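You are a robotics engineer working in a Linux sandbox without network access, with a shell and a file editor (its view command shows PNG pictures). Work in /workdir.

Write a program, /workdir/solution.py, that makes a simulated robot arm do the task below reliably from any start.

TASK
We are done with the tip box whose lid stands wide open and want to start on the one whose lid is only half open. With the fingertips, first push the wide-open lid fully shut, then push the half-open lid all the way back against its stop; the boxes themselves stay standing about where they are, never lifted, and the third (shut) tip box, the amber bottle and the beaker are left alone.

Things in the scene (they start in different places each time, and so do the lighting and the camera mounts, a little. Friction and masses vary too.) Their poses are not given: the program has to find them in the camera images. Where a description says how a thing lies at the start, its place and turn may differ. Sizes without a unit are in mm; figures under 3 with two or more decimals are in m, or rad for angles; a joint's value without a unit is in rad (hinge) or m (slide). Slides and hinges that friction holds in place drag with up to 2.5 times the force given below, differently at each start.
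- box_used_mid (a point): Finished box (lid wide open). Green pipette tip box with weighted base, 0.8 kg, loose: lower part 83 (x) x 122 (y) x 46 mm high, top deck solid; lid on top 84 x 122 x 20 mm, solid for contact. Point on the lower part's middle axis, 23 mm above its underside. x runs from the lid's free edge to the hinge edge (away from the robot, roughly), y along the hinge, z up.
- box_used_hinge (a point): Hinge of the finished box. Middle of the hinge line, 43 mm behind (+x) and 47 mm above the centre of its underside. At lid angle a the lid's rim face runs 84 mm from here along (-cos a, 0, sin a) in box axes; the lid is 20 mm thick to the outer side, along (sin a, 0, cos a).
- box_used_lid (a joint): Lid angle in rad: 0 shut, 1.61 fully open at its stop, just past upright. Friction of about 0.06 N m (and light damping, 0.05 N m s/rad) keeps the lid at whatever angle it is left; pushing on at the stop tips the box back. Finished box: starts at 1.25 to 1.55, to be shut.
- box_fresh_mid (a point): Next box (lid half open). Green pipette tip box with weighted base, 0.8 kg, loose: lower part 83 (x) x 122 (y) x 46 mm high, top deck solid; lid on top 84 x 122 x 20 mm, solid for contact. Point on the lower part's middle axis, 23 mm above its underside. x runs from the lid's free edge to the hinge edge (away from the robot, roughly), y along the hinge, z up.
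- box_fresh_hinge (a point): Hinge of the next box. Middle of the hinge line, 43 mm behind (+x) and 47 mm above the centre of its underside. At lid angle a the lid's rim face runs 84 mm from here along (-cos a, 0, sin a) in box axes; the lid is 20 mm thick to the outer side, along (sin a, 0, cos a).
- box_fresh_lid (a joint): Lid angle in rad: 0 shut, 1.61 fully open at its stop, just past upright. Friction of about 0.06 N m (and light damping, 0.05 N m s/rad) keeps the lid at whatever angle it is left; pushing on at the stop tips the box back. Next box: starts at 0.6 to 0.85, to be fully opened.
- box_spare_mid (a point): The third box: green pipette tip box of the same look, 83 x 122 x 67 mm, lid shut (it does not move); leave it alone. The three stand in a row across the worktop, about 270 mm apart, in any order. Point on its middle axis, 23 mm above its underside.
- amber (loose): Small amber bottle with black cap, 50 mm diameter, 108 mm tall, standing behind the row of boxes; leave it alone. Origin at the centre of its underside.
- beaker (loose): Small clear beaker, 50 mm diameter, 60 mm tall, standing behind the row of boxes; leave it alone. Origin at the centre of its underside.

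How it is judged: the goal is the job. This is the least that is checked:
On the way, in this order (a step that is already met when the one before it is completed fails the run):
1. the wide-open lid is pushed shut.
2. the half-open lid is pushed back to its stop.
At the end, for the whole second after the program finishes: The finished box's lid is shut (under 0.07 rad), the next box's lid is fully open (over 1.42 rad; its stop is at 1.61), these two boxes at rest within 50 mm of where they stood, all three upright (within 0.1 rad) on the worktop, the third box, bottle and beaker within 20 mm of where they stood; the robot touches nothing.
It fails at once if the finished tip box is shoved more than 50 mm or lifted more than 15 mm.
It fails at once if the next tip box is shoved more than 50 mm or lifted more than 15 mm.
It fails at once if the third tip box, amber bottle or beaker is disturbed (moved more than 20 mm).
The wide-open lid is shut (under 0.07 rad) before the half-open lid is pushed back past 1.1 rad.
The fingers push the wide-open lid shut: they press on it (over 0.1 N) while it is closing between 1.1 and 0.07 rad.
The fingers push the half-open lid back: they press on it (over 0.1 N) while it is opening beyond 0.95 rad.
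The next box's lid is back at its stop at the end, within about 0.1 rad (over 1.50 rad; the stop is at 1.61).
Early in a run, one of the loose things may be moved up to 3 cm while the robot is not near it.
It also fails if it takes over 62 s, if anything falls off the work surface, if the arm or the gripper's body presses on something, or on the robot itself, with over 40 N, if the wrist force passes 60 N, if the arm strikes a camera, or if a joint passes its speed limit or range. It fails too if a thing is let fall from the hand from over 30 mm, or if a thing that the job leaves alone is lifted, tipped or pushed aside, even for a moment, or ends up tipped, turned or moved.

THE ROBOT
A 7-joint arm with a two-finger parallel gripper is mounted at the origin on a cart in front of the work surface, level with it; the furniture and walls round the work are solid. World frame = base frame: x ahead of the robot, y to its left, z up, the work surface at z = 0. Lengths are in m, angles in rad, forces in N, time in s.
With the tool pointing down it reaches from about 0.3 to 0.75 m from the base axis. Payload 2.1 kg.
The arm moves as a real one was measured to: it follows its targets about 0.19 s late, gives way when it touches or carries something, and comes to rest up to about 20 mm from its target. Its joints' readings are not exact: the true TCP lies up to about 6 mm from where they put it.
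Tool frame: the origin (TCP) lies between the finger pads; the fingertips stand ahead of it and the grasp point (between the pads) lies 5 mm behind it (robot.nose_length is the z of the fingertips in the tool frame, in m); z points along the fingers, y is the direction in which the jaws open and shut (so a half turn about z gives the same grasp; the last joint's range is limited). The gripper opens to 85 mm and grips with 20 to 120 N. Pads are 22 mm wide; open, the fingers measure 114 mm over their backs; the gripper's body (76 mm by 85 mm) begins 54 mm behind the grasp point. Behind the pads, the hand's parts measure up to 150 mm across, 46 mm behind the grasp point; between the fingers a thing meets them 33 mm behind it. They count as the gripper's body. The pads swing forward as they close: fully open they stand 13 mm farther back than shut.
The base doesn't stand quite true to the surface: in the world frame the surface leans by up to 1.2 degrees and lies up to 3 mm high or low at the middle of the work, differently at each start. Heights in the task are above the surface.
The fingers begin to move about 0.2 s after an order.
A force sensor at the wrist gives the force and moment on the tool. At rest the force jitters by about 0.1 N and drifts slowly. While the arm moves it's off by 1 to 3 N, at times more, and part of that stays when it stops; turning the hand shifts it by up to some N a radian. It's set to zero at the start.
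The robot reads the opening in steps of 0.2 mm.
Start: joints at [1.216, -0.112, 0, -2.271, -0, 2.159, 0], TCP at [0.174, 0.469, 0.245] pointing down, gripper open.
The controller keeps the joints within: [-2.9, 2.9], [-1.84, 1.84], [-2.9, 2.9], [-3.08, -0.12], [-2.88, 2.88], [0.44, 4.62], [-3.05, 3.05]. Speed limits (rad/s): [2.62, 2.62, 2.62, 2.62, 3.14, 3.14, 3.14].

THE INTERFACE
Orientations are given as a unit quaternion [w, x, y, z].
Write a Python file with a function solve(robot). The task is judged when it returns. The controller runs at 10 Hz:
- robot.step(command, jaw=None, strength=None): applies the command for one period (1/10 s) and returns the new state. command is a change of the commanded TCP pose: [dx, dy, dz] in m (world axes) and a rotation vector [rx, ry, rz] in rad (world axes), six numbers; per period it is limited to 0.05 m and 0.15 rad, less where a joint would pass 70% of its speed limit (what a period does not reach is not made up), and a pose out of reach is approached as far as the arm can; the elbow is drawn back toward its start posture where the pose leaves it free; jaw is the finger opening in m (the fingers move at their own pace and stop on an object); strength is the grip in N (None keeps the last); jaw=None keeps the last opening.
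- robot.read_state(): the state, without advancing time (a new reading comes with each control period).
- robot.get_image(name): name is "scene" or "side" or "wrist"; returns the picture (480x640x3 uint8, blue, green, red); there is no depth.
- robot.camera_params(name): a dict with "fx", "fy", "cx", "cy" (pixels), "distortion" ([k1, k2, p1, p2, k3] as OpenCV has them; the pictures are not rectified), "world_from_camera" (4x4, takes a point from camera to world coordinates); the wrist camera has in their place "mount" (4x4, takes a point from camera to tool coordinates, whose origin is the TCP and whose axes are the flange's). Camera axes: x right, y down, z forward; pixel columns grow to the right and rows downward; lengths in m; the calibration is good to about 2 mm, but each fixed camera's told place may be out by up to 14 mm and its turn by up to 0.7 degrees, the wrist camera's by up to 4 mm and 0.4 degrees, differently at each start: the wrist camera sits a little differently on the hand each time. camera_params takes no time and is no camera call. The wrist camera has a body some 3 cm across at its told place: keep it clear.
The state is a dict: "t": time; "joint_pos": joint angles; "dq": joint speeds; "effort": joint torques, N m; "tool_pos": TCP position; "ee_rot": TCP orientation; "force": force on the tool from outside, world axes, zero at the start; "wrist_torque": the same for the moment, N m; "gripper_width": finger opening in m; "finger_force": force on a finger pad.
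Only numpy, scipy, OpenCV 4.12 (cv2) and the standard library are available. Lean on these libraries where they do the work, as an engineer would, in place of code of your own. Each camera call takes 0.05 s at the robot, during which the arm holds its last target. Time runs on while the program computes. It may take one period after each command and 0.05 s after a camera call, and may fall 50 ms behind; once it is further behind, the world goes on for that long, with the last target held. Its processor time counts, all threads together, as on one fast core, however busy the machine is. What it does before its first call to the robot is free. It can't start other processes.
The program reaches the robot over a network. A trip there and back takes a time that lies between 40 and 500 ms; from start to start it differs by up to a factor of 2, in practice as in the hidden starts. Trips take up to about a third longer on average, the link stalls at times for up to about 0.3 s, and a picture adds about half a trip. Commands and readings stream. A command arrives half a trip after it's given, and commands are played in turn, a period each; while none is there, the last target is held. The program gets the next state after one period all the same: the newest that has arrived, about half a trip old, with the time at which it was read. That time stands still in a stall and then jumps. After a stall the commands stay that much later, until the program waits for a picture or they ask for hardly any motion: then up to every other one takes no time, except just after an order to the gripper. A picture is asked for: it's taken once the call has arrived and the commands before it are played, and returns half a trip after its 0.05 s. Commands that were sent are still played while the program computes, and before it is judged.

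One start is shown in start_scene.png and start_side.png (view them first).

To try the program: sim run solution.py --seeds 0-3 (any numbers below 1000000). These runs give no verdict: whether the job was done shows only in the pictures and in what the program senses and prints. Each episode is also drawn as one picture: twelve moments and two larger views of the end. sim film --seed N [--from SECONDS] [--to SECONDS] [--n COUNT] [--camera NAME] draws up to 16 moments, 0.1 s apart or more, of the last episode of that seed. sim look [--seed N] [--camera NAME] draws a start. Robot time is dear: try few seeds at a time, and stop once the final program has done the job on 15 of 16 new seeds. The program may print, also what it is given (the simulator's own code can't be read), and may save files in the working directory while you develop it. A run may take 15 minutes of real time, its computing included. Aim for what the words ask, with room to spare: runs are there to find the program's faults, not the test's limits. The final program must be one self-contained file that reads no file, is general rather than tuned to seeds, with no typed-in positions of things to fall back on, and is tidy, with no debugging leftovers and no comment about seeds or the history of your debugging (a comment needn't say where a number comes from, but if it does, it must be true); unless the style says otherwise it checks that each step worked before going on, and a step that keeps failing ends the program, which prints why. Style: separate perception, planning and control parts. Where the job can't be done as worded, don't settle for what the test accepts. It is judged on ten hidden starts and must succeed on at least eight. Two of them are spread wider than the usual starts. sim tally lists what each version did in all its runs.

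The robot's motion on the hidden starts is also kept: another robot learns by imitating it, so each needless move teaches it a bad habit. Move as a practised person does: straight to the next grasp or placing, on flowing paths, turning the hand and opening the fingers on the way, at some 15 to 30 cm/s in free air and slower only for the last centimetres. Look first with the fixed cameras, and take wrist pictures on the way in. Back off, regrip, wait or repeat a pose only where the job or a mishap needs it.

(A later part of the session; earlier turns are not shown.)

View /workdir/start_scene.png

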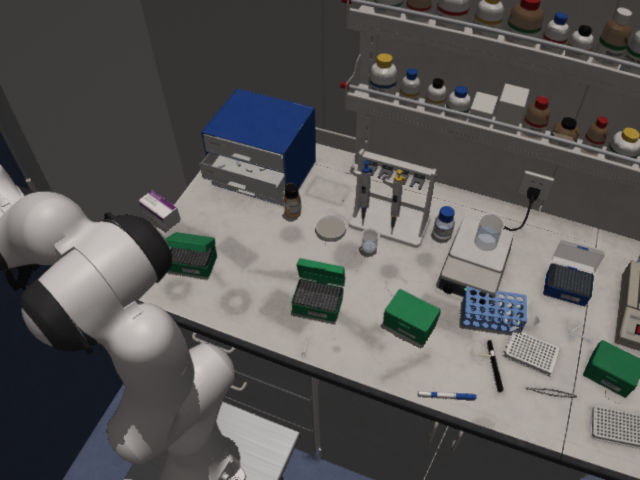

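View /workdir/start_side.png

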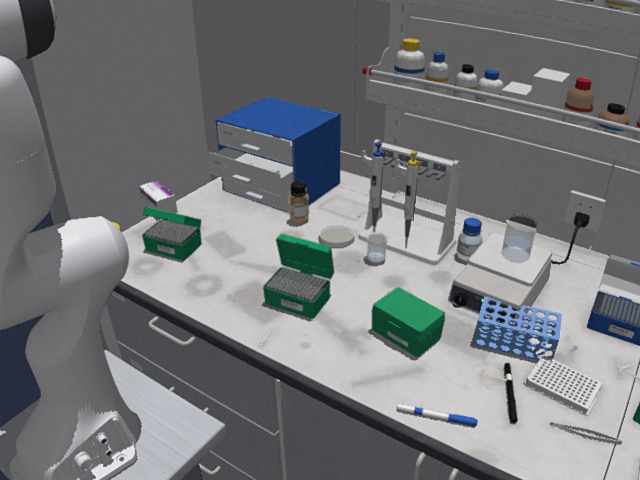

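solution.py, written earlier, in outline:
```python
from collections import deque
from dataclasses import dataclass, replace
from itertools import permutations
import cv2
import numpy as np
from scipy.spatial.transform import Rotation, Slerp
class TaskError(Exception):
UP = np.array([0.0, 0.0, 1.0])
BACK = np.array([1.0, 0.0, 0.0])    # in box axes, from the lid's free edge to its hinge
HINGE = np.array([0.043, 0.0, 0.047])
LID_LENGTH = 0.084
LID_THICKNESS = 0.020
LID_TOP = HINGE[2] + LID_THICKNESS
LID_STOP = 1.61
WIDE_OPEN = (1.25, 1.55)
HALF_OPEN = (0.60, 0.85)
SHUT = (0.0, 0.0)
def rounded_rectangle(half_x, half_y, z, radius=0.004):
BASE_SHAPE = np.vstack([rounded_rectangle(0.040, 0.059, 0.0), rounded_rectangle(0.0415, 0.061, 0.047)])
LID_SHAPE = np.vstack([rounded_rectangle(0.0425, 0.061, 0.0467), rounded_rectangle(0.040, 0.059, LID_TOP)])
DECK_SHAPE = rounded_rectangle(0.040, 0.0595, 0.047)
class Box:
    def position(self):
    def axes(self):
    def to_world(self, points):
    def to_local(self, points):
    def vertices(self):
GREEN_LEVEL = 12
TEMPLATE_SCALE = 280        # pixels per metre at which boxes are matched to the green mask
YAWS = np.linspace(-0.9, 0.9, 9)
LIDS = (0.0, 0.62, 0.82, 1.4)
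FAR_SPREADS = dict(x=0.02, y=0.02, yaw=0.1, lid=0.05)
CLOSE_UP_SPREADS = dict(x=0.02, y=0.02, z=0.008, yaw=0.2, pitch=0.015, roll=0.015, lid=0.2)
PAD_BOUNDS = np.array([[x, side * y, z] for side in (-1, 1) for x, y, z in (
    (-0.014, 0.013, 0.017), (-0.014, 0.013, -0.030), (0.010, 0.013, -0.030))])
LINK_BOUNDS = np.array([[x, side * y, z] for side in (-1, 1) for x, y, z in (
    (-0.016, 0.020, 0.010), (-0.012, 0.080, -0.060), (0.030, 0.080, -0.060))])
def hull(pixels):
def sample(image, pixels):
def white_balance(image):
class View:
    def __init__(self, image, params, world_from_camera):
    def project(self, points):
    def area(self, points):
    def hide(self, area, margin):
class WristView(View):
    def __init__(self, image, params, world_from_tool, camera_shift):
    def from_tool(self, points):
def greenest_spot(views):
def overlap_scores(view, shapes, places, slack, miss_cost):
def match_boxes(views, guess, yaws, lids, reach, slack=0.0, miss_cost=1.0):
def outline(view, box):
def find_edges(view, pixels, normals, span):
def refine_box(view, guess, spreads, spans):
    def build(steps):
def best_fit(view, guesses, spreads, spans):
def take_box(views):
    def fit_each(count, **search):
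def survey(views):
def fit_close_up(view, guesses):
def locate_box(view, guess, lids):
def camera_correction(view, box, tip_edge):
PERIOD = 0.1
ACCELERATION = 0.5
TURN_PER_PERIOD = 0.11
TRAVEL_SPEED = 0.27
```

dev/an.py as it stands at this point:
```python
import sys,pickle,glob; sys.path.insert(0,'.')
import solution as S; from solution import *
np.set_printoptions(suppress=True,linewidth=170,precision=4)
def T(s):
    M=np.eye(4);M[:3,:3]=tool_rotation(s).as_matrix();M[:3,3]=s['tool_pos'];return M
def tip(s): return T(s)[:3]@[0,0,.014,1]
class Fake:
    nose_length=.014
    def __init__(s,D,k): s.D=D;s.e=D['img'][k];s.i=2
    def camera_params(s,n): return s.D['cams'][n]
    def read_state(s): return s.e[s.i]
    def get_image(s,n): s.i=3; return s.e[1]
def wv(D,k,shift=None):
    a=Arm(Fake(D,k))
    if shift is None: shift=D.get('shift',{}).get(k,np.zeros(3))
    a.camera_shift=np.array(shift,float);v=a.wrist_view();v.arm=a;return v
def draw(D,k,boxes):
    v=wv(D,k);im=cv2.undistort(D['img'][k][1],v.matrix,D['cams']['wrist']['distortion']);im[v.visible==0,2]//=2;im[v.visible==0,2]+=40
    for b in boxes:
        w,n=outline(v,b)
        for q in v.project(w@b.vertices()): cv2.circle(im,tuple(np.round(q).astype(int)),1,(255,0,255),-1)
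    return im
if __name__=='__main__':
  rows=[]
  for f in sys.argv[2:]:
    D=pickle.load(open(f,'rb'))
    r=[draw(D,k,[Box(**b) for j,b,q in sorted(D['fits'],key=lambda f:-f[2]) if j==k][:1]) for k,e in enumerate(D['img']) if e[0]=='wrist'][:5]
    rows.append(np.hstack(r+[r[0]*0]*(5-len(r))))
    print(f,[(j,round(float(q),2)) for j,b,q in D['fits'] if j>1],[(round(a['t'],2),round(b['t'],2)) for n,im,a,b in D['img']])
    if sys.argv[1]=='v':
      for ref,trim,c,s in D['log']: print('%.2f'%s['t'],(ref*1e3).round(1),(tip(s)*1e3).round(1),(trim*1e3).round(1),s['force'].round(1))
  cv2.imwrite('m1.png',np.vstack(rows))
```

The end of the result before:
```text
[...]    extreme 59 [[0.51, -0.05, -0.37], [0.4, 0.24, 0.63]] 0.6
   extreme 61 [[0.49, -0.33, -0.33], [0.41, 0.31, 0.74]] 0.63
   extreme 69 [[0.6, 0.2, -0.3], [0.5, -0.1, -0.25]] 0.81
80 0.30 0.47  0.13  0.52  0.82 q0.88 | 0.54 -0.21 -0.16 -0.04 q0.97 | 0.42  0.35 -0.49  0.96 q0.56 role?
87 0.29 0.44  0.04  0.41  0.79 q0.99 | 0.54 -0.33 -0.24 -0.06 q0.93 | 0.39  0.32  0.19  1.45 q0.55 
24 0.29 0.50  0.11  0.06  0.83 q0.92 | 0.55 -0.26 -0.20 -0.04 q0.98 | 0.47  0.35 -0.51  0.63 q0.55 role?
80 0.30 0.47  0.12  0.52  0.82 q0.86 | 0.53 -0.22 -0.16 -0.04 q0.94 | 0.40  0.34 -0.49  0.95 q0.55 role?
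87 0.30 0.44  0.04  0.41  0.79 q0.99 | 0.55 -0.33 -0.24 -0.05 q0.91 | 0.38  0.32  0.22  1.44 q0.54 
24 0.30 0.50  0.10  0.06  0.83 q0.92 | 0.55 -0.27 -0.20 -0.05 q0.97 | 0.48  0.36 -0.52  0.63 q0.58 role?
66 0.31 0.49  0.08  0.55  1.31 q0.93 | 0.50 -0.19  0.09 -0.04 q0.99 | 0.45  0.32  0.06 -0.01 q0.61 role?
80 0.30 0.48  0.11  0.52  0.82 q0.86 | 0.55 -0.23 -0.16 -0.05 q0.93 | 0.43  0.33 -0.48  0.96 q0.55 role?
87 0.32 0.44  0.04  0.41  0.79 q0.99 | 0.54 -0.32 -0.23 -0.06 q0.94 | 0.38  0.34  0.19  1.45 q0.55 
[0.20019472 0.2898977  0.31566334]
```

```bash
cd /workdir; cat > dev/t5.py <<'E'
import sys; sys.path.insert(0,'dev')
from an import *
f=lambda b:'%.3f %.3f %.2f %.2f'%(b.x,b.y,b.yaw,b.lid);out=[]
for fn,tr in(('data/run_92226030.pkl',Box(.441,.349,yaw=.03,lid=1.25)),('data/run_92226009.pkl',Box(.41,.35,yaw=-.25,lid=1.25))):
    D=pickle.load(open(fn,'rb'));vs=[View(im,D['cams'][n],D['cams'][n]['world_from_camera']) for n,im,_,_ in D['img'][:2]]
    take_box(vs);take_box(vs);sp=greenest_spot(vs);r=match_boxes(vs,sp,YAWS,LIDS,.11,.015)[0];print(f(sp),f(r))
    v=vs[1]
    for b in match_boxes([v],r,YAWS,LIDS,.06,miss_cost=.4)[:8]+match_boxes([v],tr,[tr.yaw],[1.25],.04):
        c,q=refine_box(v,b,FAR_SPREADS,(4,3,2));print('  ',f(b),'->',f(c),round(q,2))
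    im=cv2.resize(np.clip(v.green*5,0,255).astype(np.uint8),None,fx=6,fy=6);im=cv2.cvtColor(im,cv2.COLOR_GRAY2BGR)
    for p in v.project(outline(v,c)[0]@c.vertices()): cv2.circle(im,tuple(((p+.5)*6).astype(int)),2,(0,0,255),-1)
    out.append(im[1000:1800,600:1400])
cv2.imwrite('m1.png',np.hstack(out))
E
python3 dev/t5.py
```

View /workdir/m1.png

```text
0.450 0.330 0.00 0.00 0.451 0.352 -0.45 0.62
   0.436 0.352 0.00 1.40 -> 0.438 0.351 0.01 1.25 0.77
   0.436 0.349 0.22 1.40 -> 0.438 0.351 0.02 1.25 0.8
   0.469 0.361 -0.45 0.62 -> 0.477 0.367 -0.52 0.59 0.48
   0.469 0.352 -0.68 0.62 -> 0.474 0.361 -0.56 0.62 0.53
   0.460 0.358 -0.45 0.82 -> 0.470 0.361 -0.50 0.75 0.38
   0.460 0.352 -0.68 0.82 -> 0.466 0.352 -0.57 0.79 0.38
   0.433 0.343 0.45 1.40 -> 0.431 0.349 0.27 1.34 0.39
   0.436 0.352 -0.22 1.40 -> 0.437 0.351 -0.01 1.27 0.7
   0.440 0.354 0.03 1.25 -> 0.439 0.352 0.01 1.22 0.78
0.400 0.300 0.00 0.00 0.419 0.340 -0.45 0.82
   0.422 0.358 -0.45 0.82 -> 0.418 0.360 -0.49 0.95 0.59
   0.398 0.358 -0.22 1.40 -> 0.403 0.361 -0.26 1.26 0.71
   0.422 0.355 -0.68 0.82 -> 0.417 0.360 -0.50 0.95 0.62
   0.431 0.358 -0.68 0.62 -> 0.425 0.357 -0.66 0.67 0.23
   0.428 0.361 -0.45 0.62 -> 0.421 0.359 -0.46 0.64 0.3
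   0.395 0.358 0.00 1.40 -> 0.402 0.361 -0.26 1.26 0.71
   0.401 0.364 -0.45 1.40 -> 0.403 0.361 -0.27 1.26 0.71
   0.422 0.349 -0.90 0.62 -> 0.419 0.348 -0.80 0.65 0.26
   0.403 0.361 -0.25 1.25 -> 0.404 0.361 -0.26 1.23 0.72
```

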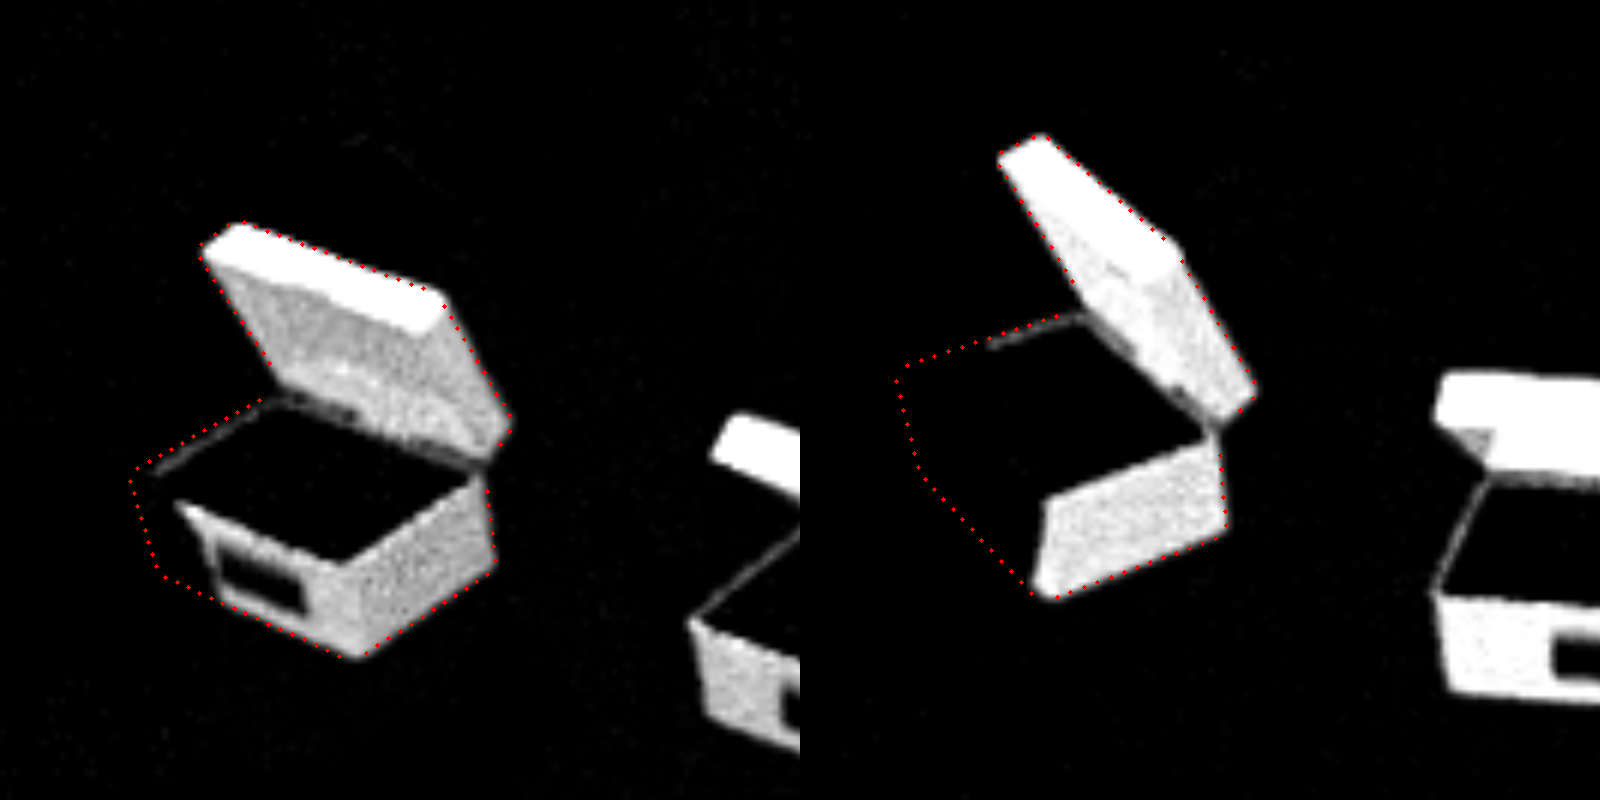

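```bash
cd /workdir; sed -i 's/^LIDS = .*/LIDS = (0.0, 0.62, 0.82, 1.3, 1.48)/' solution.py
python3 - <<'E'
a=open('dev/an.py').read()
a=a.replace("im[v.visible==0,2]//=2","im[v.visible==0,2]//=2")
open('dev/an.py','w').write(a)
from solution import *
b=Box(.45,.3,yaw=-.5,lid=1.4);st=np.array([.174,.469,.229])
t=trajectory(st,np.zeros(3),travel_route(st,look_point(b,shutting_stroke(b))),-1.7,np.inf,False)
print(np.abs(np.diff(t[:,3])).max(),(np.linalg.norm(np.diff(t[:,:3],axis=0),axis=1)*10).round(2))
t=trajectory(t[-1,:3],(t[-1,:3]-t[-2,:3])*10,descent_route(shutting_stroke(b)),.3,.05,True)
print(np.abs(np.diff(t[:,3])).max(),(np.linalg.norm(np.diff(t[:,:3],axis=0),axis=1)*10).round(2))
b=replace(b,lid=1.52);print(len(trajectory(t[0,:3],np.zeros(3),descent_route(opening_stroke(b)),0,.05,False)))
print(len(trajectory(st,np.zeros(3),[(st+.08*UP,.1)],0,np.inf,True)))
E
cat solution.py dev/wrap.py > dev/logged.py; sim run dev/logged.py --seeds 87,15,59,66
```

```text
0.11363671179619173 [0.06 0.13 0.18 0.23 0.26 0.23 0.2  0.19 0.18 0.17 0.17 0.17 0.17 0.18
 0.19 0.21 0.24 0.23 0.2  0.16 0.12]
0.1112272061080663 [0.13 0.12 0.08 0.06 0.05 0.05 0.05 0.06 0.06 0.07 0.09 0.09 0.09 0.09
 0.09 0.08 0.07 0.05 0.04 0.03 0.03 0.03 0.03 0.02 0.02 0.02 0.02]
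13
10
seed 87: ran (14.71 s, 0.36 s of it while the program computed)
  peaks (forces smoothed over 0.04 s; joint_speed as a share of its limit): {'wrist_N': 12.48, 'joint_speed': 0.22}
  printed:
     2.4 s  finished box found: at (0.397, 0.335, -0.018), turned 0.28, lid at 1.501 rad
     5.6 s  finished box pushed: at (0.394, 0.336, -0.016), turned 0.28, lid at -0.005 rad
     7.7 s  next box found: at (0.438, 0.037, -0.008), turned 0.40, lid at 0.778 rad
    12.4 s  next box pushed: at (0.437, 0.036, -0.008), turned 0.40, lid at 1.593 rad
    done
    /workdir/data/run_92228982.pkl
seed 15: ran (16.11 s, 0.26 s of it while the program computed)
  peaks (forces smoothed over 0.04 s; joint_speed as a share of its limit): {'wrist_N': 10.24, 'joint_speed': 0.33}
  printed:
     4.0 s  finished box found: at (0.618, -0.095, -0.006), turned -0.27, lid at 1.341 rad
     7.0 s  finished box pushed: at (0.616, -0.091, -0.004), turned -0.27, lid at -0.005 rad
     8.8 s  next box found: at (0.556, -0.253, -0.013), turned 0.24, lid at 0.631 rad
    13.8 s  next box pushed: at (0.556, -0.251, -0.008), turned 0.24, lid at 1.570 rad
    done
    /workdir/data/run_92229019.pkl
seed 59: ran (15.56 s, 0.35 s of it while the program computed)
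  peaks (forces smoothed over 0.04 s; joint_speed as a share of its limit): {'wrist_N': 12.34, 'joint_speed': 0.22}
  printed:
     3.5 s  finished box found: at (0.506, -0.047, -0.004), turned -0.36, lid at 1.483 rad
     6.6 s  finished box pushed: at (0.508, -0.047, -0.003), turned -0.36, lid at -0.005 rad
     8.5 s  next box found: at (0.398, 0.238, -0.007), turned 0.63, lid at 0.637 rad
    13.4 s  next box pushed: at (0.395, 0.238, -0.007), turned 0.63, lid at 1.600 rad
    done
    /workdir/data/run_92228996.pkl
seed 66: ran (14.47 s, 0.24 s of it while the program computed)
  peaks (forces smoothed over 0.04 s; joint_speed as a share of its limit): {'wrist_N': 11.73, 'joint_speed': 0.35}
  printed:
     2.9 s  finished box found: at (0.493, 0.074, -0.005), turned 0.54, lid at 1.320 rad
     5.8 s  finished box pushed: at (0.493, 0.075, -0.004), turned 0.55, lid at -0.004 rad
     7.7 s  next box found: at (0.456, 0.340, 0.003), turned 0.07, lid at 0.683 rad
    12.3 s  next box pushed: at (0.455, 0.343, 0.000), turned 0.07, lid at 1.607 rad
    done
    /workdir/data/run_92228984.pkl
seed 15 drawn, picture: /workdir/pics/film_11_15.png
seed 59 drawn, picture: /workdir/pics/film_11_59.png
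seed 66 drawn, picture: /workdir/pics/film_11_66.png
seed 87 drawn, picture: /workdir/pics/film_11_87.png
4 run
```

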